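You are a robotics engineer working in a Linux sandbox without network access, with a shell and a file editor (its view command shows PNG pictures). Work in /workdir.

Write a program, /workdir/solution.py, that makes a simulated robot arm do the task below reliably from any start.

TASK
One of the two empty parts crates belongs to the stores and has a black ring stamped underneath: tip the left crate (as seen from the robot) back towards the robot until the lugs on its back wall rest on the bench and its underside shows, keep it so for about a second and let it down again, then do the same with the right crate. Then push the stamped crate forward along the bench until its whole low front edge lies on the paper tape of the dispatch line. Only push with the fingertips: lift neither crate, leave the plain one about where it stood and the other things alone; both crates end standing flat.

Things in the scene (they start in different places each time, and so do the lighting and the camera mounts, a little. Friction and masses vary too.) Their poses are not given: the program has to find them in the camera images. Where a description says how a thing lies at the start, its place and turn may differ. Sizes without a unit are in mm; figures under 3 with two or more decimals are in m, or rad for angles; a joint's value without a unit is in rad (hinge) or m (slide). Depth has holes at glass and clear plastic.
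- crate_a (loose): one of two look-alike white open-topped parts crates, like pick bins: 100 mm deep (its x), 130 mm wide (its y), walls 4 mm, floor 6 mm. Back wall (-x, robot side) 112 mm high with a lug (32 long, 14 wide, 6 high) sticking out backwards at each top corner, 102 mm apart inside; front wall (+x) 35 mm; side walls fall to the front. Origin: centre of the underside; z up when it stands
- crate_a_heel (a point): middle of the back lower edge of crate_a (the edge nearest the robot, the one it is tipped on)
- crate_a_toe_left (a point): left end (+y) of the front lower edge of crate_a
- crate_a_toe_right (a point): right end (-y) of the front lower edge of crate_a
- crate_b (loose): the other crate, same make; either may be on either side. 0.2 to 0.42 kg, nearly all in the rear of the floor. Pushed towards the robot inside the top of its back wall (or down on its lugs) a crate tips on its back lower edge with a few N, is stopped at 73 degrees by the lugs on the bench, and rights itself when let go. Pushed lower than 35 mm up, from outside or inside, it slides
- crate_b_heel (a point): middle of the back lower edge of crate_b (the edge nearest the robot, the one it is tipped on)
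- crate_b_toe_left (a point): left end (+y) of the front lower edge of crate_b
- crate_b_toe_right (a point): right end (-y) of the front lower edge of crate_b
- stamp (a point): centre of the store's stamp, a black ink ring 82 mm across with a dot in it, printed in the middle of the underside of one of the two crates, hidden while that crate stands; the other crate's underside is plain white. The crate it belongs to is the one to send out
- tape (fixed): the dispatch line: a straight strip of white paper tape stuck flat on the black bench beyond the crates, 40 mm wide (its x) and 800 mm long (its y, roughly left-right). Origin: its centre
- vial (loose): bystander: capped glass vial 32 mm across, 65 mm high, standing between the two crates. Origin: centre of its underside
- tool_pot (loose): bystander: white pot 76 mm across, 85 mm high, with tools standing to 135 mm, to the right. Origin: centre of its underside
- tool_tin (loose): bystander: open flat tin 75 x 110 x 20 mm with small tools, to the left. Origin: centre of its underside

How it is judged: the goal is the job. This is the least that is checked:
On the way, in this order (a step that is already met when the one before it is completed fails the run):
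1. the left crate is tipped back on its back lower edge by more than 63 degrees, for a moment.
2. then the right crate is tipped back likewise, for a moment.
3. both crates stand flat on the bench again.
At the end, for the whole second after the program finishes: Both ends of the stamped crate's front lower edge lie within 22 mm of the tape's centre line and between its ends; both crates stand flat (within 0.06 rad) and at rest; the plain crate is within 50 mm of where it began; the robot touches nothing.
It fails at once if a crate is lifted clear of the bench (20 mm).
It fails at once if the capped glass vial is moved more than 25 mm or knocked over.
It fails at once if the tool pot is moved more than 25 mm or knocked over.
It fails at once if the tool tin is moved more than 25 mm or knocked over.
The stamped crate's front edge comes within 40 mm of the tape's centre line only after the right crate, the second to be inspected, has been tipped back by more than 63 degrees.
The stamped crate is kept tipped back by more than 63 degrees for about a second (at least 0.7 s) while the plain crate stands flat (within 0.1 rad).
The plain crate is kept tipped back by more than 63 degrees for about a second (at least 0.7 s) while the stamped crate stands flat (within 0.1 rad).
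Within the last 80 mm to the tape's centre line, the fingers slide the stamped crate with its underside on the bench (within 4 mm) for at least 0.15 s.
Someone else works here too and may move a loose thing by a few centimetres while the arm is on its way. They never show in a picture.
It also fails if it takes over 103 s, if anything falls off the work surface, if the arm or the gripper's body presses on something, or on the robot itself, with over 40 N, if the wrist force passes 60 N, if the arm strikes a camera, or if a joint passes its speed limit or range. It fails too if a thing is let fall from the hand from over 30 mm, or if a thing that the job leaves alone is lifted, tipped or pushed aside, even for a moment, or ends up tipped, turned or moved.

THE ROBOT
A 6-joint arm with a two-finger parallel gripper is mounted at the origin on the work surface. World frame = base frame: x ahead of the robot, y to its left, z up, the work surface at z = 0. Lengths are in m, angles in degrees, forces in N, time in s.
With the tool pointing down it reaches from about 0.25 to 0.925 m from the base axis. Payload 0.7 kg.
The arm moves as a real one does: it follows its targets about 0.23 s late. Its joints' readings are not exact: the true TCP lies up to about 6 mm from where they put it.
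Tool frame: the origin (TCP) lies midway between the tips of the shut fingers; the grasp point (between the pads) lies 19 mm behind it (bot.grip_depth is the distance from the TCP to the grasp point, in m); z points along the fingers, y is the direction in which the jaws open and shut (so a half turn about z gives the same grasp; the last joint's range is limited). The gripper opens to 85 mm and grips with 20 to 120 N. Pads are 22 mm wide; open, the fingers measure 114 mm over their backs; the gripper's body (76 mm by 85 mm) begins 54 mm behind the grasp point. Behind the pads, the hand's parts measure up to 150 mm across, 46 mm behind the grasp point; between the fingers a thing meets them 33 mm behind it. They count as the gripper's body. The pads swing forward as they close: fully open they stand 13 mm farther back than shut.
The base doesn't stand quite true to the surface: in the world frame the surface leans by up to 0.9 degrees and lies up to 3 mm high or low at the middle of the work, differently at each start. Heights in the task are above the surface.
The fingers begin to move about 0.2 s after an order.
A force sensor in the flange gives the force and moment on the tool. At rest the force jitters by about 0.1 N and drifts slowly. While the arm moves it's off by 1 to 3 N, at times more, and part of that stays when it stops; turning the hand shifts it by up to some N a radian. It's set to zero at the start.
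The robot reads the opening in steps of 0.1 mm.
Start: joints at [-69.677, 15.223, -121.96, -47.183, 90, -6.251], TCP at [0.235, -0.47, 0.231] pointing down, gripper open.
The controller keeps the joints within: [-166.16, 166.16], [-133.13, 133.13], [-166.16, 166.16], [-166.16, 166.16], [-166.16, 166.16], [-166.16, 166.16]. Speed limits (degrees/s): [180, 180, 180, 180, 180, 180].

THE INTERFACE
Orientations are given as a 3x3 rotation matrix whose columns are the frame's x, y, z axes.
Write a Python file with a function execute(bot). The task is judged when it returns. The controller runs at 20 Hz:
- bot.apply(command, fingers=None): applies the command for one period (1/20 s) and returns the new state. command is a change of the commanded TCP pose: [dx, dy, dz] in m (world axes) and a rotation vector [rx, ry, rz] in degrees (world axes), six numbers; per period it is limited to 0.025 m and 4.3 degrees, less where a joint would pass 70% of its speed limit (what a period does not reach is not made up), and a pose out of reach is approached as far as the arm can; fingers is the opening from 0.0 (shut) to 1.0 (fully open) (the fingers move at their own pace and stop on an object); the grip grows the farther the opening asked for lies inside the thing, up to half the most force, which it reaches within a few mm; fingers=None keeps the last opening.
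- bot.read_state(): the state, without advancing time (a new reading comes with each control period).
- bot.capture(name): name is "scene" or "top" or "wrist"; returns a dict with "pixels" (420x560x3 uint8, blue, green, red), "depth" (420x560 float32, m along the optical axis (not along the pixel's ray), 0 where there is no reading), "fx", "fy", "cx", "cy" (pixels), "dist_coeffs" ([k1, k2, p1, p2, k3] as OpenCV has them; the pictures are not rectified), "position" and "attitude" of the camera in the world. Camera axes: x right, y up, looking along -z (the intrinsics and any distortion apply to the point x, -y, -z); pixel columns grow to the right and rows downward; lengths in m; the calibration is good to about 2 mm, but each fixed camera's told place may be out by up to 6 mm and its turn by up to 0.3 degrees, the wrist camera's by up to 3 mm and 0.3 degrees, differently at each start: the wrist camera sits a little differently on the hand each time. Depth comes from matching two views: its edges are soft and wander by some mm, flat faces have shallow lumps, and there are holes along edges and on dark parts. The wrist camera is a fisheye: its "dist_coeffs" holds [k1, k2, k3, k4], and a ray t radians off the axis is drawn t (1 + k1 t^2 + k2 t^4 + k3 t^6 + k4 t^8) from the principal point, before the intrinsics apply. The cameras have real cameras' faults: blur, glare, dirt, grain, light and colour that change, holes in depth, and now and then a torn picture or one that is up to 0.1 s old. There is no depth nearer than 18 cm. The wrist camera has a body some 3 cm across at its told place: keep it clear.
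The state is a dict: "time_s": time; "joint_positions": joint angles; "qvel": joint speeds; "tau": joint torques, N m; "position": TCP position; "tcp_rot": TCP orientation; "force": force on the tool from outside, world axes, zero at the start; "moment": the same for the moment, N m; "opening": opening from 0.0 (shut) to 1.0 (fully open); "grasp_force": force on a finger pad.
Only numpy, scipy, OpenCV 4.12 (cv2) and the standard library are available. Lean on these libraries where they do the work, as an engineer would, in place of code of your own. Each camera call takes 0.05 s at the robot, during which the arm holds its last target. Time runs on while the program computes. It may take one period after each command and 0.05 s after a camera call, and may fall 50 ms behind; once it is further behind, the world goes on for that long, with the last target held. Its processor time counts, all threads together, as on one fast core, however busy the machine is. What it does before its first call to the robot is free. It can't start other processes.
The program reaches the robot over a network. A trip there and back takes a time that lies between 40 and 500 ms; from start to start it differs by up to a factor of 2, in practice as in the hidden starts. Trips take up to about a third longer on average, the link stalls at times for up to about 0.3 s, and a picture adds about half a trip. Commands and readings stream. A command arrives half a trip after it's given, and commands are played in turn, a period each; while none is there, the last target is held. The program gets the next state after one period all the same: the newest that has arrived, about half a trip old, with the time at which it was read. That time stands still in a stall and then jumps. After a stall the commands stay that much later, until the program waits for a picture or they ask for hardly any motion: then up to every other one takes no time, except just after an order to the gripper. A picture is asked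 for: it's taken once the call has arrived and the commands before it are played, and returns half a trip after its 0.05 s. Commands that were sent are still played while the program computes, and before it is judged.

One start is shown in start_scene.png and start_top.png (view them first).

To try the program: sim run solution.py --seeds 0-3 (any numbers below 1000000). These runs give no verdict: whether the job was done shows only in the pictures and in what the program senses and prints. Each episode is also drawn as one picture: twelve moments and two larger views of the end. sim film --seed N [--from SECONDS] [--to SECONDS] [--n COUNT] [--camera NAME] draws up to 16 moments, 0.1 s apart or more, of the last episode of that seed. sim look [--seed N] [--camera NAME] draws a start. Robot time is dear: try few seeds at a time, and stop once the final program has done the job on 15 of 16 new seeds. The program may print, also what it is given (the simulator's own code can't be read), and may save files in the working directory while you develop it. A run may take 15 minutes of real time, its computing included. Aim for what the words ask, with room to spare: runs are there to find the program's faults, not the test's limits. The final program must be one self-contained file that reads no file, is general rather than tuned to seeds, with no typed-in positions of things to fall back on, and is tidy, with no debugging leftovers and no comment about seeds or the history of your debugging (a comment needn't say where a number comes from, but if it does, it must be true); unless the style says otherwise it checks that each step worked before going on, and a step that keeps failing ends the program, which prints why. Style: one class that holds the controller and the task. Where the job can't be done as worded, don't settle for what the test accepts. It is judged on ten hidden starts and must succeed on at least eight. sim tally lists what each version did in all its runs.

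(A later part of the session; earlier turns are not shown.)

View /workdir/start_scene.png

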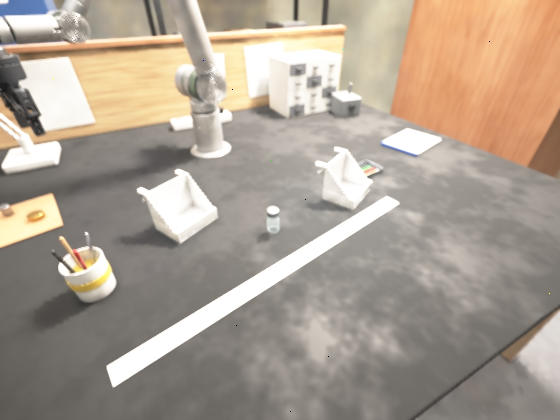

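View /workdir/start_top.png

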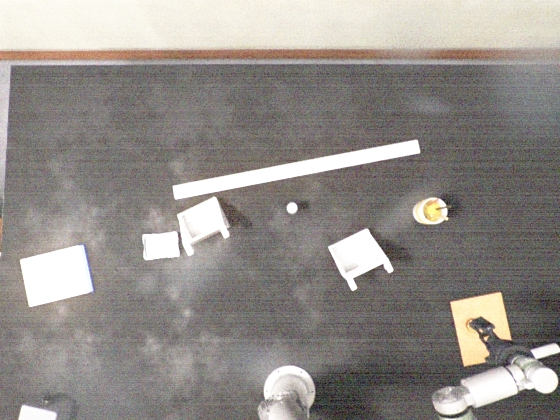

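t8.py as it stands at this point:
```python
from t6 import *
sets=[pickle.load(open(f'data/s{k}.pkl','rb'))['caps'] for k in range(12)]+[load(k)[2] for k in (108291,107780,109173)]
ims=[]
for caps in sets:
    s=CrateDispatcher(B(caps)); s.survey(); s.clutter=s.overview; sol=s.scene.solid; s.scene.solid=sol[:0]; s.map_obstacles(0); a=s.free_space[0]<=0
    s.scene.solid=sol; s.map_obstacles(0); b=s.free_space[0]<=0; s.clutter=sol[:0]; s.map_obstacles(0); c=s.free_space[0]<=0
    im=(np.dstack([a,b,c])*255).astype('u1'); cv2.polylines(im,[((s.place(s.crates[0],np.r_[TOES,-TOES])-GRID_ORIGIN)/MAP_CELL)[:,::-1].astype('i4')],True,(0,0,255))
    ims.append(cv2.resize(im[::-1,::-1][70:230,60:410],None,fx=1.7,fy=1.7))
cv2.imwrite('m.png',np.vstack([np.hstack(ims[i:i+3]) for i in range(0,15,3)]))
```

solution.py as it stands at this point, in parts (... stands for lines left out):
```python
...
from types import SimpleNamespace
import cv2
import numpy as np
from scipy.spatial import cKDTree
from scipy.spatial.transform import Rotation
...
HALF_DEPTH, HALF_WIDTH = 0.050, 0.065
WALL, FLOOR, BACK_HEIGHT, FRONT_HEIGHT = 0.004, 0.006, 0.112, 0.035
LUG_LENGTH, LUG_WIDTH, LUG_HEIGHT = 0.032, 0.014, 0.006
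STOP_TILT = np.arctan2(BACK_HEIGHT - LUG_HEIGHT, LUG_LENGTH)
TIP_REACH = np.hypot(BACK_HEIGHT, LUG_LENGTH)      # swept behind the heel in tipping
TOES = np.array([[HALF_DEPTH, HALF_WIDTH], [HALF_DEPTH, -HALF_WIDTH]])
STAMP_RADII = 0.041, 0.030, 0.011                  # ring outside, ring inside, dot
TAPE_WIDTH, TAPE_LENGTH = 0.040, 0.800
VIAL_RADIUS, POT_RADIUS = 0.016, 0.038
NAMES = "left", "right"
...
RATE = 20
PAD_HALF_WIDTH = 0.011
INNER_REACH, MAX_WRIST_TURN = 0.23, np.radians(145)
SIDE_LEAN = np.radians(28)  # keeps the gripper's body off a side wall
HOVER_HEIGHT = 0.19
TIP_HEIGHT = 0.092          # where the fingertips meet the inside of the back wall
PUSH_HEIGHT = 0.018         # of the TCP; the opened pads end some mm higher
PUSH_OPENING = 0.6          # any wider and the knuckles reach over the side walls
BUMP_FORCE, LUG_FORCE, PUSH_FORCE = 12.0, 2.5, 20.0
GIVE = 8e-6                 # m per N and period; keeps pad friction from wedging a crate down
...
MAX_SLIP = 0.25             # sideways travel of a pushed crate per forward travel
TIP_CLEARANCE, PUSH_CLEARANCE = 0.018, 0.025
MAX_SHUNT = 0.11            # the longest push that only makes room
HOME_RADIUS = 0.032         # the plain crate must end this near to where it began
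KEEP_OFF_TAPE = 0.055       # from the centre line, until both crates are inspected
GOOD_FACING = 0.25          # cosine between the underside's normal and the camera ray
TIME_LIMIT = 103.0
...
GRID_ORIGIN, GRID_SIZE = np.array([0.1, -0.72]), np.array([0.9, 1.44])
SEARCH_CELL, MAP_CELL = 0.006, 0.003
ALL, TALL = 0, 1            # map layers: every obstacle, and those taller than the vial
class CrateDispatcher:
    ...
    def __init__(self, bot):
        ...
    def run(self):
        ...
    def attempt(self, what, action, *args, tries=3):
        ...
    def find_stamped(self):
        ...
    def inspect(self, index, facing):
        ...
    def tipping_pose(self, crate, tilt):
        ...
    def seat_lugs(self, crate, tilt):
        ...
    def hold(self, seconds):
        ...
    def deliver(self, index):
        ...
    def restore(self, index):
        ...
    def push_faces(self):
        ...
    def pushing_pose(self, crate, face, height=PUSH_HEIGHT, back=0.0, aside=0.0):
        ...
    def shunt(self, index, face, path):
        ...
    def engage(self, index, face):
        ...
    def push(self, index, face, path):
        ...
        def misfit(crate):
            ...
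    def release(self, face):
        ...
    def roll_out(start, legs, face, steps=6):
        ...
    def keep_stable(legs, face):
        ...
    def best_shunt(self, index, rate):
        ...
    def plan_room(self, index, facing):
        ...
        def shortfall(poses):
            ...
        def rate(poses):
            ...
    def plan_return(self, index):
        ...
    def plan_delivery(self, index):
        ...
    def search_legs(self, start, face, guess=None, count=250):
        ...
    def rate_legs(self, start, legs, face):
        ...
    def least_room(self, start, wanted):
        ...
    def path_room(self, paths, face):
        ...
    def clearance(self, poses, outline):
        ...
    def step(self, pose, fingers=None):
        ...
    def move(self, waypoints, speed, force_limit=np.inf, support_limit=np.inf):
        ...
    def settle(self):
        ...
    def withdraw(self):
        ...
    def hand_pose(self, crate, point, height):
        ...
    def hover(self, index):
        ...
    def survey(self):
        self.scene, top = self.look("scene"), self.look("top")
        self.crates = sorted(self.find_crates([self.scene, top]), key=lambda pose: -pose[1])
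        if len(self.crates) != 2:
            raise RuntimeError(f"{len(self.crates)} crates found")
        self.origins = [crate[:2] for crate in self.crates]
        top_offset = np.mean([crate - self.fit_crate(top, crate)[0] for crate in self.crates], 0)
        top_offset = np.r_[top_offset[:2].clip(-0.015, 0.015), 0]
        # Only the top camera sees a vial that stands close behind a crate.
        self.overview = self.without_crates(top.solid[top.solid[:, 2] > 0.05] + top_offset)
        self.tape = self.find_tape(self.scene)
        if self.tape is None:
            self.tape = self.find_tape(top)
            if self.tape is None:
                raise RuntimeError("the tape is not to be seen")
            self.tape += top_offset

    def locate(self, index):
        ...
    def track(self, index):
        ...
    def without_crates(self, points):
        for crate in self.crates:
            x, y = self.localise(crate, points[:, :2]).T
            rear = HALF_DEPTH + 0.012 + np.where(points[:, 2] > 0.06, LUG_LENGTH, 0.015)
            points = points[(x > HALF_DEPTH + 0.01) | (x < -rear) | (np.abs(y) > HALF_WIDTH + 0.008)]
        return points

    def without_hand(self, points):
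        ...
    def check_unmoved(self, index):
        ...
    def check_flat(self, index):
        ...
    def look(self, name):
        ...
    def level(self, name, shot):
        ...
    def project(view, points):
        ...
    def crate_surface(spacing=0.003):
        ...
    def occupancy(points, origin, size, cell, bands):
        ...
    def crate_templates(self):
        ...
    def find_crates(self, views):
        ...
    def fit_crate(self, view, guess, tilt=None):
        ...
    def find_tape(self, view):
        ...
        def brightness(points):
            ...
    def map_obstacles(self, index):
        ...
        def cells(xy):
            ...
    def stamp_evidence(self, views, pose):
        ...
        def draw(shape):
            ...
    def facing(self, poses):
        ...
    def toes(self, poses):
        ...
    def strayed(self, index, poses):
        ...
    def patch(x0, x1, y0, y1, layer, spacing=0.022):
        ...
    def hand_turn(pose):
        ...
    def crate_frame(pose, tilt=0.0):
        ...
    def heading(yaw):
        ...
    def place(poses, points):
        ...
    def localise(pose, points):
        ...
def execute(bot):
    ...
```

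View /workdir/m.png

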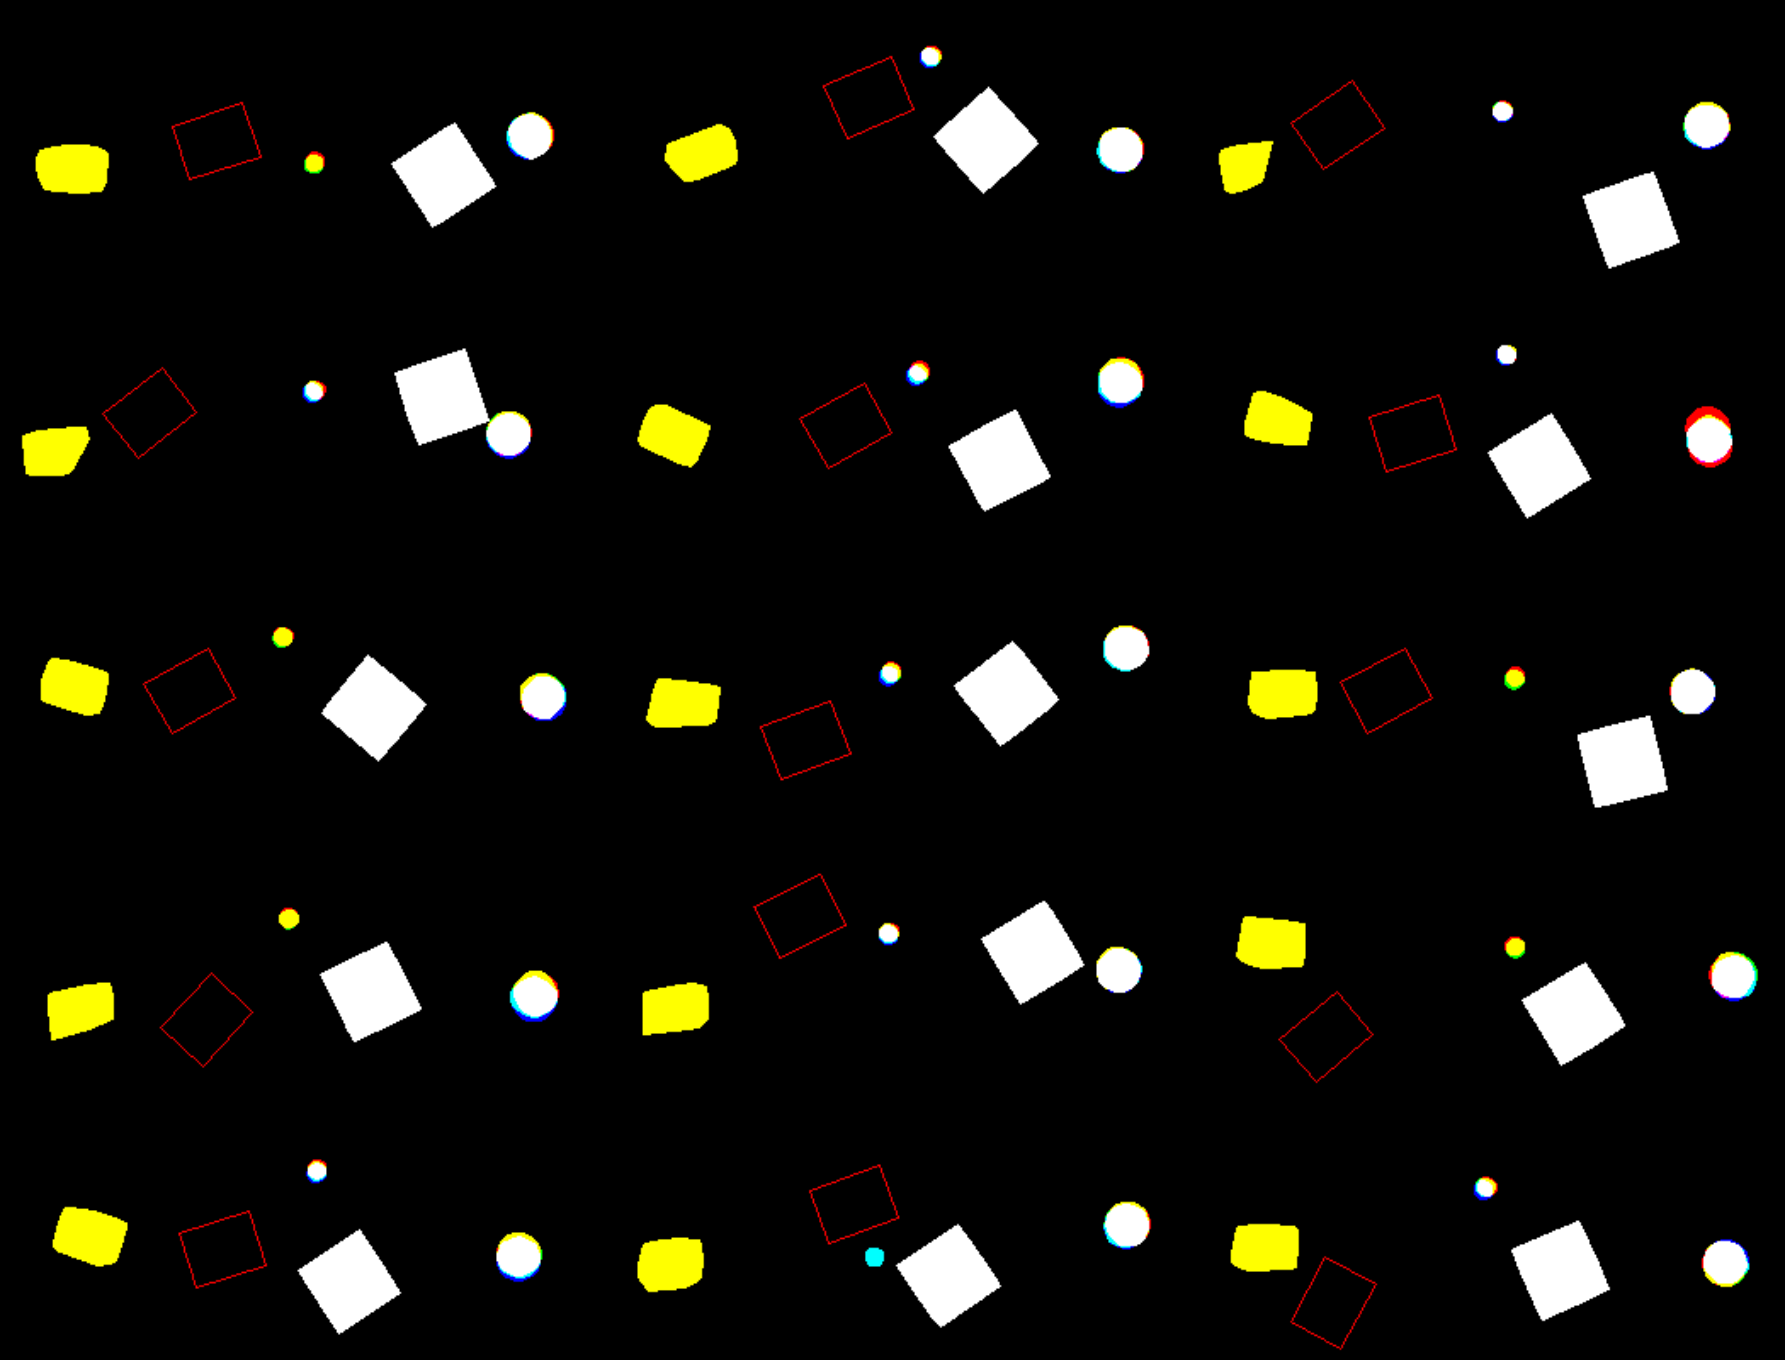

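```bash
cd /workdir; cat > ed.py <<'E'
s=open('solution.py').read()
def rep(a,b):
    global s
    assert s.count(a)==1,a
    s=s.replace(a,b)
rep('''        self.overview = self.without_crates(top.solid[top.solid[:, 2] > 0.05] + top_offset)
''','''        points = np.vstack([top.solid, self.look("top").solid]) + top_offset
        self.overview = self.without_crates(points[points[:, 2] > 0.05])
''')
rep('points[:, 2] > 0.06, LUG','points[:, 2] > 0.08, LUG')
open('solution.py','w').write(s)
E
python3 ed.py; python3 t8.py; cat solution.py; awk 'length>108' solution.py
```

View /workdir/m.png

```text
"""Tip two parts crates to find the stamped one, then push it onto the dispatch tape.

A hand pose is (x, y, z, yaw, lean from pointing down); a crate pose is (x, y, yaw).
The map (crates, tape, bystanders) is kept as the scene camera sees it. Before every
touch a wrist picture ties that map to the arm's own readings. Units: m, rad, N, s.
"""
from types import SimpleNamespace

import cv2
import numpy as np
from scipy.spatial import cKDTree
from scipy.spatial.transform import Rotation

# The crate, in its own frame.
HALF_DEPTH, HALF_WIDTH = 0.050, 0.065
WALL, FLOOR, BACK_HEIGHT, FRONT_HEIGHT = 0.004, 0.006, 0.112, 0.035
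LUG_LENGTH, LUG_WIDTH, LUG_HEIGHT = 0.032, 0.014, 0.006
STOP_TILT = np.arctan2(BACK_HEIGHT - LUG_HEIGHT, LUG_LENGTH)
TIP_REACH = np.hypot(BACK_HEIGHT, LUG_LENGTH)      # swept behind the heel in tipping
TOES = np.array([[HALF_DEPTH, HALF_WIDTH], [HALF_DEPTH, -HALF_WIDTH]])
STAMP_RADII = 0.041, 0.030, 0.011                  # ring outside, ring inside, dot
TAPE_WIDTH, TAPE_LENGTH = 0.040, 0.800
VIAL_RADIUS, POT_RADIUS = 0.016, 0.038
NAMES = "left", "right"

# The hand.
RATE = 20
PAD_HALF_WIDTH = 0.011
INNER_REACH, MAX_WRIST_TURN = 0.23, np.radians(145)
SIDE_LEAN = np.radians(28)  # keeps the gripper's body off a side wall
HOVER_HEIGHT = 0.19
TIP_HEIGHT = 0.092          # where the fingertips meet the inside of the back wall
PUSH_HEIGHT = 0.018         # of the TCP; the opened pads end some mm higher
PUSH_OPENING = 0.6          # any wider and the knuckles reach over the side walls
BUMP_FORCE, LUG_FORCE, PUSH_FORCE = 12.0, 2.5, 20.0
GIVE = 8e-6                 # m per N and period; keeps pad friction from wedging a crate down

# Planning.
MAX_SLIP = 0.25             # sideways travel of a pushed crate per forward travel
TIP_CLEARANCE, PUSH_CLEARANCE = 0.018, 0.025
MAX_SHUNT = 0.11            # the longest push that only makes room
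HOME_RADIUS = 0.032         # the plain crate must end this near to where it began
KEEP_OFF_TAPE = 0.055       # from the centre line, until both crates are inspected
GOOD_FACING = 0.25          # cosine between the underside's normal and the camera ray
TIME_LIMIT = 103.0

# The bench raster.
GRID_ORIGIN, GRID_SIZE = np.array([0.1, -0.72]), np.array([0.9, 1.44])
SEARCH_CELL, MAP_CELL = 0.006, 0.003
ALL, TALL = 0, 1            # map layers: every obstacle, and those taller than the vial


class CrateDispatcher:
    """Perception, arm control and the task. A failed step raises RuntimeError."""

    def __init__(self, bot):
        cv2.setNumThreads(1)
        self.bot = bot
        self.rng = np.random.default_rng(0)
        self.rays, self.shunted = {}, set()
        self.surface, self.normals = self.crate_surface()
        self.templates = self.crate_templates()
        self.body = np.r_[self.patch(-HALF_DEPTH - WALL, HALF_DEPTH, -HALF_WIDTH, HALF_WIDTH, ALL),
                          self.patch(-HALF_DEPTH - LUG_LENGTH, -HALF_DEPTH, -HALF_WIDTH, HALF_WIDTH, TALL)]
        self.sweep = self.patch(-HALF_DEPTH - TIP_REACH, HALF_DEPTH / 2, -HALF_WIDTH, HALF_WIDTH, ALL)
        self.forward, *self.shunts = self.push_faces()
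        self.crates = self.origins = self.tape = self.scene = None
        self.overview = self.clutter = self.free_space = self.unloaded = None
        self.hand_offset, self.bench_level, self.height_bias = np.zeros(2), 0.0, 0.0
        self.state = bot.read_state()
        x_axis = np.asarray(self.state["tcp_rot"])[:, 0]
        self.target = np.r_[self.state["position"], np.arctan2(x_axis[1], x_axis[0]), 0.0]

    # ---------------------------------------------------------------- the task

    def run(self):
        try:
            self.attempt("finding the crates and the tape", self.survey)
            stamped = self.find_stamped()
            self.attempt("pushing the stamped crate to the tape", self.deliver, stamped)
            self.attempt("leaving the plain crate in its place", self.restore, 1 - stamped)
            print("Done")
        except RuntimeError as error:
            print(f"Stopped: {error}")
            self.withdraw()

    def attempt(self, what, action, *args, tries=3):
        """Run one step; after a failure lift the hand clear and try it again."""
        for _ in range(tries):
            try:
                return action(*args)
            except RuntimeError as error:
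                print(f"Trouble {what}: {error}")
                self.withdraw()
            if self.state["time_s"] > TIME_LIMIT - 15:
                raise RuntimeError(f"no time is left for {what} again")
        raise RuntimeError(f"{what} failed {tries} times")

    def find_stamped(self):
        """Inspect the left crate, then the right one; return the stamped one's index."""
        left = self.attempt("tipping the left crate", self.inspect, 0, -1.0)
        facing = GOOD_FACING if abs(left) < 0.7 else -1.0
        for _ in range(2):
            right = self.attempt("tipping the right crate", self.inspect, 1, facing)
            if abs(left - right) > 0.4:
                stamped = int(right > left)
                print(f"The {NAMES[stamped]} crate is the stamped one")
                return stamped
            facing = 1.5 * GOOD_FACING
        raise RuntimeError("the pictures do not tell which crate is stamped")

    def inspect(self, index, facing):
        """Tip a crate onto its lugs and let it down; return the evidence of a stamp."""
        self.hover(index)
        for _ in range(2):
            plan = self.plan_room(index, facing)
            if plan is None:
                break
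            print(f"Shifting the {NAMES[index]} crate before tipping it")
            self.shunt(index, *plan)

        start = self.crates[index]
        self.step(self.target, fingers=0.0)
        self.move([self.hand_pose(start, (0.015, 0), BACK_HEIGHT + 0.035)], 0.08)
        self.settle()
        self.move([self.hand_pose(start, (0.015, 0), TIP_HEIGHT)], 0.08, BUMP_FORCE)
        self.settle()
        self.check_unmoved(index)
        self.map_obstacles(index)
        if self.clearance(start, self.sweep) < 0.002:
            raise RuntimeError("there is no room behind the crate")

        tilts = np.radians(np.linspace(0, 68, 35))
        try:
            self.move([self.tipping_pose(start, tilt) for tilt in tilts], 0.07, BUMP_FORCE)
            self.settle()
            self.seat_lugs(start, tilts[-1])
            shots = self.hold(0.8)
        finally:
            arc = np.array([self.tipping_pose(start, tilt) for tilt in tilts])
            reached = np.linalg.norm(arc - self.target, axis=1).argmin()
            self.move([*arc[reached::-1], self.hand_pose(start, (-0.01, 0), TIP_HEIGHT)], 0.07)
        self.withdraw()

        views = [self.level("scene", shot) for shot in shots[-3:]]
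        tipped = np.median([self.fit_crate(view, start, STOP_TILT)[0] for view in views], 0)
        if tipped[3] < STOP_TILT - np.radians(7):
            raise RuntimeError(f"the crate tipped only {np.degrees(tipped[3]):.0f} degrees")
        self.check_flat(index)
        evidence = self.stamp_evidence(views, tipped[:3])
        print(f"The {NAMES[index]} crate tipped {np.degrees(tipped[3]):.0f} degrees, "
              f"stamp evidence {evidence:+.2f}")
        return evidence

    def tipping_pose(self, crate, tilt):
        """The hand pose that puts the fingertips' rear edge on the tilted back wall."""
        ahead = WALL * np.cos(tilt) - TIP_HEIGHT * np.sin(tilt) + PAD_HALF_WIDTH - HALF_DEPTH
        return self.hand_pose(crate, (ahead, 0), WALL * np.sin(tilt) + TIP_HEIGHT * np.cos(tilt))

    def seat_lugs(self, crate, tilt):
        """Tip on slowly until the wrist feels the lugs meet the bench; learn its height there."""
        rest = np.median([self.step(self.target)["force"][2] for _ in range(3)])
        while self.state["force"][2] - rest < LUG_FORCE:
            if tilt > STOP_TILT + np.radians(9):
                raise RuntimeError("the lugs were not felt to meet the bench")
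            if self.state["position"][2] - self.target[2] < 0.004:    # else the link is stalled
                tilt += np.radians(0.12)
            self.step(self.tipping_pose(crate, tilt))
        self.height_bias += self.state["position"][2] - self.tipping_pose(crate, STOP_TILT)[2]
        self.step(self.target + [0, 0, 0.0008, 0, 0])      # take back most of the overrun

    def hold(self, seconds):
        """Keep still and take scene pictures."""
        end = self.state["time_s"] + seconds
        shots = []
        while len(shots) < 3 or self.state["time_s"] < end:
            shots.append(self.bot.capture("scene"))
            self.step(self.target)
        return shots

    def deliver(self, index):
        """Push the crate to the tape in short stretches, looking and replanning between."""
        self.hover(index)
        for _ in range(2):
            face, legs = self.plan_delivery(index)
            if face is self.forward:
                break
            print("Shunting the stamped crate to get a clear run at the tape")
            self.shunt(index, face, self.roll_out(self.crates[index], legs[:1], face))
            legs[0, 0] = 0.0
        self.engage(index, self.forward)
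        while True:
            self.map_obstacles(index)
            legs, _, clear = self.search_legs(self.crates[index], self.forward, legs)
            if not clear:
                raise RuntimeError("the way to the tape is blocked")
            length = legs[:, 0].sum()
            stretch = min(0.06, length - 0.015) if length > 0.03 else length
            done = np.clip(stretch - (np.cumsum(legs[:, 0]) - legs[:, 0]), 0, legs[:, 0])
            path = self.roll_out(self.crates[index], np.c_[done, legs[:, 1:]], self.forward)
            self.push(index, self.forward, path)
            if stretch == length:
                break
            legs[:, 0] -= done
        self.release(self.forward)
        self.check_flat(index)
        gaps = self.toes(self.crates[index])[:, 0]
        print(f"The toes are {np.round(gaps * 1000)} mm past the tape's centre line")
        if np.abs(gaps).max() > 0.3 * TAPE_WIDTH:
            raise RuntimeError("the front edge is not well on the tape")

    def restore(self, index):
        """Push the plain crate back if making room took it away from its place."""
        self.locate(index)
        if index in self.shunted and self.strayed(index, self.crates[index]) > HOME_RADIUS:
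            self.hover(index)
            self.shunt(index, *self.plan_return(index))
            if self.strayed(index, self.crates[index]) > HOME_RADIUS:
                raise RuntimeError("the crate is still too far from where it began")
        print(f"The plain crate stands {self.strayed(index, self.crates[index]) * 1000:.0f} mm "
              "from where it began")

    # ----------------------------------------------------------------- pushing

    def push_faces(self):
        """The ways of pushing a crate with two spread fingers: forward, back, left, right.

        In the crate's frame: direction of travel, TCP at the touch, gap left in coming down,
        the wall's lead over the centre of friction, tightest turn, the hand's turn and lean,
        and the room that crate and hand take up.
        """
        x, y = HALF_DEPTH, HALF_WIDTH
        faces = [
            SimpleNamespace(direction=0.0, touch=(x - WALL - PAD_HALF_WIDTH, 0), gap=0.011,
                            lead=0.046, curvature=1 / 0.13, turn=0.0, lean=0.0,
                            outline=np.r_[self.body, self.patch(x, x + 0.025, -0.045, 0.045, TALL)]),
            SimpleNamespace(direction=np.pi, touch=(x + PAD_HALF_WIDTH, 0), gap=0.014,
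                            lead=-0.07, curvature=1 / 0.13, turn=0.0, lean=0.0,
                            outline=np.r_[self.body, self.patch(x, x + 0.036, -0.058, 0.058, ALL),
                                          self.patch(x, x + 0.065, -0.068, 0.068, TALL)])]
        for side in (-1, 1):
            faces.append(SimpleNamespace(
                direction=-side * np.pi / 2, touch=(-0.01, side * (y + 0.008)), gap=0.014,
                lead=-y, curvature=1 / 0.16, turn=-side * np.pi / 2, lean=SIDE_LEAN,
                outline=np.r_[self.body, self.patch(-0.068, 0.048, side * y, side * (y + 0.07), ALL),
                              self.patch(-0.078, 0.058, side * y, side * (y + 0.125), TALL)]))
        return faces

    def pushing_pose(self, crate, face, height=PUSH_HEIGHT, back=0.0, aside=0.0):
        point = self.place(np.r_[face.touch, face.direction], [[-back, aside]])[0]
        return self.hand_pose(crate, point, height) + [0, 0, 0, face.turn, face.lean]

    def shunt(self, index, face, path):
        """One push from start to end, after which the hand hovers over the crate again."""
        self.engage(index, face)
        self.shunted.add(index)
        self.push(index, face, path)
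        self.release(face)
        self.hover(index)

    def engage(self, index, face):
        """Lower the spread fingers beside a wall and bring them up to it."""
        crate = self.crates[index]
        if face.turn:
            self.move([self.pushing_pose(crate, face, HOVER_HEIGHT, face.gap)], 0.3)
            self.settle()
        self.move([self.pushing_pose(crate, face, height, face.gap)
                   for height in (BACK_HEIGHT + 0.025, 0.075)], 0.12, BUMP_FORCE)
        self.settle()
        self.check_unmoved(index)
        self.move([self.pushing_pose(crate, face, back=face.gap)], 0.06, BUMP_FORCE)
        self.settle()
        self.check_unmoved(index)
        self.crates[index] = crate
        self.unloaded = self.state["force"][2]
        self.move([self.pushing_pose(crate, face)], 0.04, PUSH_FORCE)

    def push(self, index, face, path):
        """Move the hand as the crate is to move along the path, then see where the crate is."""
        def misfit(crate):
            """The hand's place against its ideal touch: (along the push, along the wall)."""
            ideal = np.r_[self.pushing_pose(crate, face)[:2], crate[2] + face.direction]
            return self.localise(ideal, self.target[:2])

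        aside = np.clip(misfit(path[0])[1], -0.012, 0.012)
        self.move([self.pushing_pose(pose, face, aside=aside) for pose in path[1:]],
                  0.045, PUSH_FORCE, self.unloaded + 2.0)
        self.settle()
        self.crates[index] = path[-1]
        if face is self.forward and self.locate(index):
            crate = self.crates[index]
            if np.linalg.norm(crate[:2] - path[-1, :2]) > 0.02:
                raise RuntimeError("the crate did not follow the fingers")
< truncated lines 294-621 >
...trix, view.distortion)[0]
        return pixels.reshape(*points.shape[:-1], 2).astype(np.float32)

    @staticmethod
    def crate_surface(spacing=0.003):
        """Points on the crate's faces, and their normals."""
        x, y = HALF_DEPTH, HALF_WIDTH
        boxes = [((-x, -y, 0), (x, y, FLOOR)), ((-x, -y, 0), (WALL - x, y, BACK_HEIGHT)),
                 ((x - WALL, -y, 0), (x, y, FRONT_HEIGHT))]
        edges = np.linspace(-x, x, 11)
        heights = np.linspace(BACK_HEIGHT - WALL, FRONT_HEIGHT + WALL, 10)
        for side in (-y, y - WALL):
            boxes += [((a, side, 0), (b, side + WALL, h)) for a, b, h in zip(edges, edges[1:], heights)]
        for side in (-y, y - LUG_WIDTH):
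            boxes.append(((-x - LUG_LENGTH, side, BACK_HEIGHT - LUG_HEIGHT),
                          (-x, side + LUG_WIDTH, BACK_HEIGHT)))
        boxes, points, normals = np.array(boxes), [], []
        for low, high in boxes:
            counts = np.ceil((high - low) / spacing).astype(int)
            ticks = [a + (np.arange(n) + 0.5) * (b - a) / n for a, b, n in zip(low, high, counts)]
            for axis in range(3):
                for sign, corner in ((-1, low), (1, high)):
                    grid = np.meshgrid(*ticks[:axis], corner[axis], *ticks[axis + 1:])
                    points.append(np.stack(grid, -1).reshape(-1, 3))
                    normals.append(np.tile(sign * np.eye(3)[axis], (len(points[-1]), 1)))
        points, normals = np.vstack(points), np.vstack(normals)
        outside = (points + 0.0005 * normals)[:, None]
        buried = ((outside >= boxes[:, 0]) & (outside <= boxes[:, 1])).all(2).any(1)
        return points[~buried], normals[~buried]

    @staticmethod
    def occupancy(points, origin, size, cell, bands):
        """Which cells of a raster hold points, in each band of height."""
        edges = [start + np.arange(0, span + cell / 2, cell) for start, span in zip(origin, size)]
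        return (np.histogramdd(points, [*edges, bands])[0] > 0).astype(np.float32)

    def crate_templates(self):
        templates = {}
        for yaw in np.radians(np.arange(-60, 81, 10)):
            points = self.surface @ self.crate_frame([0, 0, yaw])[0].T
            walls = self.occupancy(points, (-0.108, -0.108), (0.216, 0.216), SEARCH_CELL,
                                   (0.02, 0.045, 0.08, 0.118))
            templates[yaw] = cv2.GaussianBlur(walls, (0, 0), 0.7) - cv2.GaussianBlur(walls, (0, 0), 3.5)
        return templates

    def find_crates(self, views):
        """Poses of the standing crates; the first view must confirm them."""
        filled = self.occupancy(np.vstack([view.points for view in views]), GRID_ORIGIN, GRID_SIZE,
                                SEARCH_CELL, (0.02, 0.045, 0.08, 0.118))
        scores = np.array([cv2.matchTemplate(filled, template, cv2.TM_CCORR)
                           for template in self.templates.values()])
        crates, apart = [], int(2 * HALF_DEPTH / SEARCH_CELL)
        for _ in range(4):
            k, i, j = np.unravel_index(scores.argmax(), scores.shape)
            scores[:, max(i - apart, 0):i + apart, max(j - apart, 0):j + apart] = 0
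            guess = np.r_[GRID_ORIGIN + 0.108 + SEARCH_CELL * np.array([i, j]), list(self.templates)[k]]
            pose, trusted = self.fit_crate(views[0], guess)
            if trusted:
                crates.append(pose)
            if len(crates) == 2:
                break
        return crates

    def fit_crate(self, view, guess, tilt=None):
        """Point-to-plane fit of the crate; given a tilt, fits that as a fourth value.

        Returns the pose and whether enough of the crate was matched to trust it.
        """
        pose, free = np.r_[guess, tilt or 0.0], 3 if tilt is None else 4
        axes, origin = self.crate_frame(pose, pose[3])
        visible = (((view.eye - origin) @ axes - self.surface) * self.normals).sum(1) > 0
        surface, normals = self.surface[visible], self.normals[visible]
        tree = cKDTree(surface, balanced_tree=False)
        offsets = np.abs((view.points - origin) @ axes - [-LUG_LENGTH / 2, 0, BACK_HEIGHT / 2])
        points = view.points[(offsets < [0.095, 0.095, 0.08]).all(1)]
        points = points[::len(points) // 900 + 1]
        for gate in (0.025, 0.02, 0.015, 0.012, 0.009, 0.007, 0.006, 0.005, 0.005, 0.005):
            axes, origin = self.crate_frame(pose, pose[3])
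            local = (points - origin) @ axes
            gaps, nearest = tree.query(local, distance_upper_bound=gate)
            hit = np.isfinite(gaps)
            if hit.sum() < 100:
                return pose[:free], False
            nearest = nearest[hit]
            error = ((local[hit] - surface[nearest]) * normals[nearest]).sum(1)
            outward = normals[nearest] @ axes.T
            turning = np.cross(points[hit] - [*pose[:2], 0], outward)[:, 2]
            tilting = np.cross(points[hit] - origin + HALF_DEPTH * axes[:, 0], outward) @ -axes[:, 1]
            slopes = np.c_[outward[:, :2], turning, tilting][:, :free]
            weighted = slopes.T * (1 - (gaps[hit] / gate) ** 2)
            damping = np.diag([1, 1, 0.003, 0.003][:free])
            pose[:free] += np.linalg.solve(weighted @ slopes + damping, weighted @ error)
        on_crate = (np.abs(local[:, :2]) < [HALF_DEPTH + 0.01, HALF_WIDTH + 0.01]).all(1)
        across = np.abs(normals[nearest, :2]).sum(0)      # matches that fix x, and that fix y
        return pose[:free], hit.sum() > 0.62 * on_crate.sum() and across.min() > 25

    def find_tape(self, view):
        """The pose of the long bright strip beyond the crates, or None."""
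        cell = 0.005
        white = cv2.GaussianBlur(view.pixels.min(2), (0, 0), 0.8)

        def brightness(points):
            pixels = self.project(view, np.insert(points, 2, 0.0, axis=-1))
            return cv2.remap(white, pixels, None, cv2.INTER_LINEAR, borderMode=cv2.BORDER_REPLICATE)

        xs, ys = (GRID_ORIGIN[i] + np.arange(0, GRID_SIZE[i], cell) for i in range(2))
        xs = xs[xs > max(crate[0] for crate in self.crates) - HALF_DEPTH]
        bench = np.stack(np.meshgrid(xs, ys, indexing="ij"), -1)
        ridge = cv2.morphologyEx(brightness(bench), cv2.MORPH_TOPHAT, np.ones((15, 1), np.uint8))
        bright = (ridge > 0.45 * np.percentile(ridge, 99)).astype(np.uint8)
        bright = cv2.morphologyEx(bright, cv2.MORPH_OPEN, np.ones((5, 3), np.uint8))
        count, labels, stats, _ = cv2.connectedComponentsWithStats(bright)
        if count < 2:
            return None
        strip = bench[labels == 1 + stats[1:, cv2.CC_STAT_WIDTH].argmax()].astype(np.float32)
        dx, dy, *middle = cv2.fitLine(strip, cv2.DIST_L2, 0, 1e-3, 1e-3).ravel()
        pose = np.r_[middle, np.arctan(-dx / dy)].astype(float)

        # Its ends: the stretch of that line that best outshines the bench just beyond it.
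        along = np.arange(-TAPE_LENGTH, TAPE_LENGTH, cell)
        on, beyond = brightness(np.array([self.place(pose, [[x, y] for y in along])
                                          for x in (0, TAPE_WIDTH)])).astype(float)
        contrast, span = on - beyond, int(TAPE_LENGTH / cell)
        first = np.convolve(contrast, np.ones(span), "valid").argmax()
        contrast = contrast[first:first + span]
        if np.mean(contrast > max(10, 0.3 * np.median(contrast))) < 0.85:
            return None
        return np.r_[self.place(pose, [[0, along[first] + TAPE_LENGTH / 2]])[0], pose[2]]

    def map_obstacles(self, index):
        """The distance of each bench cell to anything but this crate.

        What was seen from the hover pose is kept, as the hand may hide it in the latest picture.
        """
        points = np.vstack([self.clutter, self.without_crates(self.without_hand(self.scene.solid))])

        def cells(xy):
            return ((xy - GRID_ORIGIN) / MAP_CELL)[:, ::-1].astype(np.int32)

        filled = self.occupancy(points, GRID_ORIGIN, GRID_SIZE, MAP_CELL, (0, 1))[..., 0]
        labels = cv2.connectedComponents(cv2.dilate(filled, np.ones((5, 5))).astype(np.uint8))[1]
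        labels = labels[tuple(cells(points[:, :2]).T[::-1])]
        other, circle = self.crates[1 - index], self.heading(np.linspace(0, 2 * np.pi, 32))
        obstacles = [(ALL, self.place(other, self.body[self.body[:, 2] == ALL, :2])),
                     (TALL, self.place(other, self.body[self.body[:, 0] < 0.015, :2])),
                     (ALL, INNER_REACH * circle)]
        for label in np.flatnonzero(np.bincount(labels) >= 20):
            thing = points[labels == label]
            outline, body = thing[:, :2], thing[thing[:, 2] < 0.09, :2]
            if np.percentile(thing[:, 2], 80) > 0.045 and len(body):
                # The vial and the pot are seen only in part: complete their circles.
                centre, seen = cv2.minEnclosingCircle(body.astype(np.float32))
                radius = VIAL_RADIUS if seen < (VIAL_RADIUS + POT_RADIUS) / 2 else POT_RADIUS
                outline = np.r_[outline, centre + radius * circle]
            obstacles.append((TALL if np.percentile(thing[:, 2], 95) > 0.075 else ALL, outline))
        free = np.ones((2, *filled.shape), np.uint8)
        for top_layer, outline in obstacles:
            for layer in free[:top_layer + 1]:
                cv2.fillConvexPoly(layer, cv2.convexHull(cells(outline)), 0)
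        self.free_space = MAP_CELL * np.array([cv2.distanceTransform(layer, cv2.DIST_L2, 5)
                                               - cv2.distanceTransform(1 - layer, cv2.DIST_L2, 5)
                                               for layer in free])

    def stamp_evidence(self, views, pose):
        """From -1 (surely plain) to +1 (surely stamped); 0 if the underside is edge-on.

        The picture is matched, over small shifts, as a sum of the crate's faces and the stamp.
        """
        weight = np.interp(self.facing(pose), [0.1, GOOD_FACING], [0, 1])
        if weight == 0:
            return 0.0
        axes, origin = self.crate_frame(pose, STOP_TILT)
        x, y, zoom = HALF_DEPTH, HALF_WIDTH, 4
        underside = [[-x, -y, 0], [x, -y, 0], [x, y, 0], [-x, y, 0]]
        front = [[x, -y, 0], [x, y, 0], [x, y, FRONT_HEIGHT], [x, -y, FRONT_HEIGHT]]
        y *= np.sign((views[0].eye - origin) @ axes[:, 1])
        side = [[-x, y, 0], [x, y, 0], [x, y, FRONT_HEIGHT], [-x, y, BACK_HEIGHT]]
        circle = np.c_[self.heading(np.linspace(0, 2 * np.pi, 40)), np.zeros(40)]
        shapes = [self.project(views[0], np.array(shape) @ axes.T + origin)
                  for shape in (underside, front, side, *(r * circle for r in STAMP_RADII))]
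        corner = shapes[0].min(0).astype(int) - 8
        size = tuple(int(n) for n in shapes[0].max(0) + 8 - corner)

        def draw(shape):
            canvas = np.zeros((size[1] * zoom, size[0] * zoom), np.float32)
            cv2.fillPoly(canvas, [np.round((shape - corner + 0.5) * zoom - 0.5).astype(np.int32)], 1)
            return cv2.GaussianBlur(cv2.resize(canvas, size, interpolation=cv2.INTER_AREA), (0, 0), 0.9)

        underside, front, side, outer, inner, dot = map(draw, shapes)
        area = cv2.dilate(underside, np.ones((5, 5), np.uint8)) > 0.4
        rows, columns = (ramp - ramp.mean() for ramp in np.nonzero(area))
        basis = np.c_[(outer - inner + dot)[area], underside[area], front[area], side[area],
                      (1 - underside - front - side)[area], rows, columns]
        picture = np.median([view.pixels.mean(2) for view in views], 0).astype(np.float32)
        centre = corner + np.subtract(size, 1) / 2
        shifts = np.arange(-3, 3.1, 0.5)
        patches = np.array([cv2.getRectSubPix(picture, size, (centre[0] + du, centre[1] + dv))[area]
                            for du in shifts for dv in shifts]).T
        levels = np.linalg.lstsq(basis, patches, rcond=None)[0]
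        ink, paper = levels[:2, ((basis @ levels - patches) ** 2).sum(0).argmin()]
        darkness = -ink / max(paper, 1.0)
        return np.clip((darkness - 0.2) / 0.14, -1, 1) * weight

    # ---------------------------------------------------------------- geometry

    def facing(self, poses):
        """How squarely a crate tipped at each pose shows its underside to the scene camera."""
        middle = self.place(poses, [[HALF_DEPTH * (np.cos(STOP_TILT) - 1), 0]])[..., 0, :]
        flat, up = self.scene.eye[:2] - middle, self.scene.eye[2] - HALF_DEPTH * np.sin(STOP_TILT)
        ahead = (flat * self.heading(poses[..., 2])).sum(-1)
        return ((ahead * np.sin(STOP_TILT) - up * np.cos(STOP_TILT))
                / np.hypot(np.linalg.norm(flat, axis=-1), up))

    def toes(self, poses):
        """Both ends of the front edge as (past the tape's centre line, along it)."""
        return self.localise(self.tape, self.place(poses, TOES))

    def strayed(self, index, poses):
        return np.linalg.norm(poses[..., :2] - self.origins[index], axis=-1)

    @staticmethod
    def patch(x0, x1, y0, y1, layer, spacing=0.022):
        """(x, y, layer) points that cover a rectangle, closer together than the vial is wide."""
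        xs, ys = (np.linspace(a, b, int(np.ceil(abs(b - a) / spacing)) + 1) for a, b in ((x0, x1), (y0, y1)))
        return np.stack(np.meshgrid(xs, ys, layer), -1).reshape(-1, 3)

    @staticmethod
    def hand_turn(pose):
        """The hand's rotation from pointing straight down at yaw zero."""
        return Rotation.from_euler("ZY", [pose[3], -pose[4]])

    @staticmethod
    def crate_frame(pose, tilt=0.0):
        """Axes and origin of a crate that is tipped back about its heel from a standing pose."""
        standing, tipped = Rotation.from_euler("ZY", [[pose[2], 0], [pose[2], -tilt]]).as_matrix()
        return tipped, np.r_[pose[:2], 0] + HALF_DEPTH * (tipped - standing)[:, 0]

    @staticmethod
    def heading(yaw):
        return np.stack([np.cos(yaw), np.sin(yaw)], -1)

    @staticmethod
    def place(poses, points):
        """Bench coordinates of points that are given in the frame of each pose."""
        x, y = np.transpose(points)
        cos, sin = np.cos(poses[..., 2:]), np.sin(poses[..., 2:])
        return np.stack([poses[..., :1] + cos * x - sin * y, poses[..., 1:2] + sin * x + cos * y], -1)

    @staticmethod
    def localise(pose, points):
        """Coordinates of bench points in the frame of one pose."""
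        cos, sin = np.cos(pose[2]), np.sin(pose[2])
        return (points - pose[:2]) @ np.array([[cos, -sin], [sin, cos]])


def execute(bot):
    CrateDispatcher(bot).run()
        xs, ys = (np.linspace(a, b, int(np.ceil(abs(b - a) / spacing)) + 1) for a, b in ((x0, x1), (y0, y1)))
Traceback (most recent call last):
  File "/workdir/t8.py", line 5, in <module>
    s=CrateDispatcher(B(caps)); s.survey(); s.clutter=s.overview; sol=s.scene.solid; s.scene.solid=sol[:0]; s.map_obstacles(0); a=s.free_space[0]<=0
                                ~~~~~~~~^^
  File "/workdir/solution.py", line 526, in survey
    points = np.vstack([top.solid, self.look("top").solid]) + top_offset
                                   ~~~~~~~~~^^^^^^^
  File "/workdir/solution.py", line 581, in look
    return self.level(name, self.bot.capture(name))
                            ~~~~~~~~~~~~~~~~^^^^^^
  File "/workdir/t3.py", line 9, in capture
    c=next(c for c in s.caps if c['name']==n); s.caps=[x for x in s.caps if x is not c]; return c
StopIteration
```

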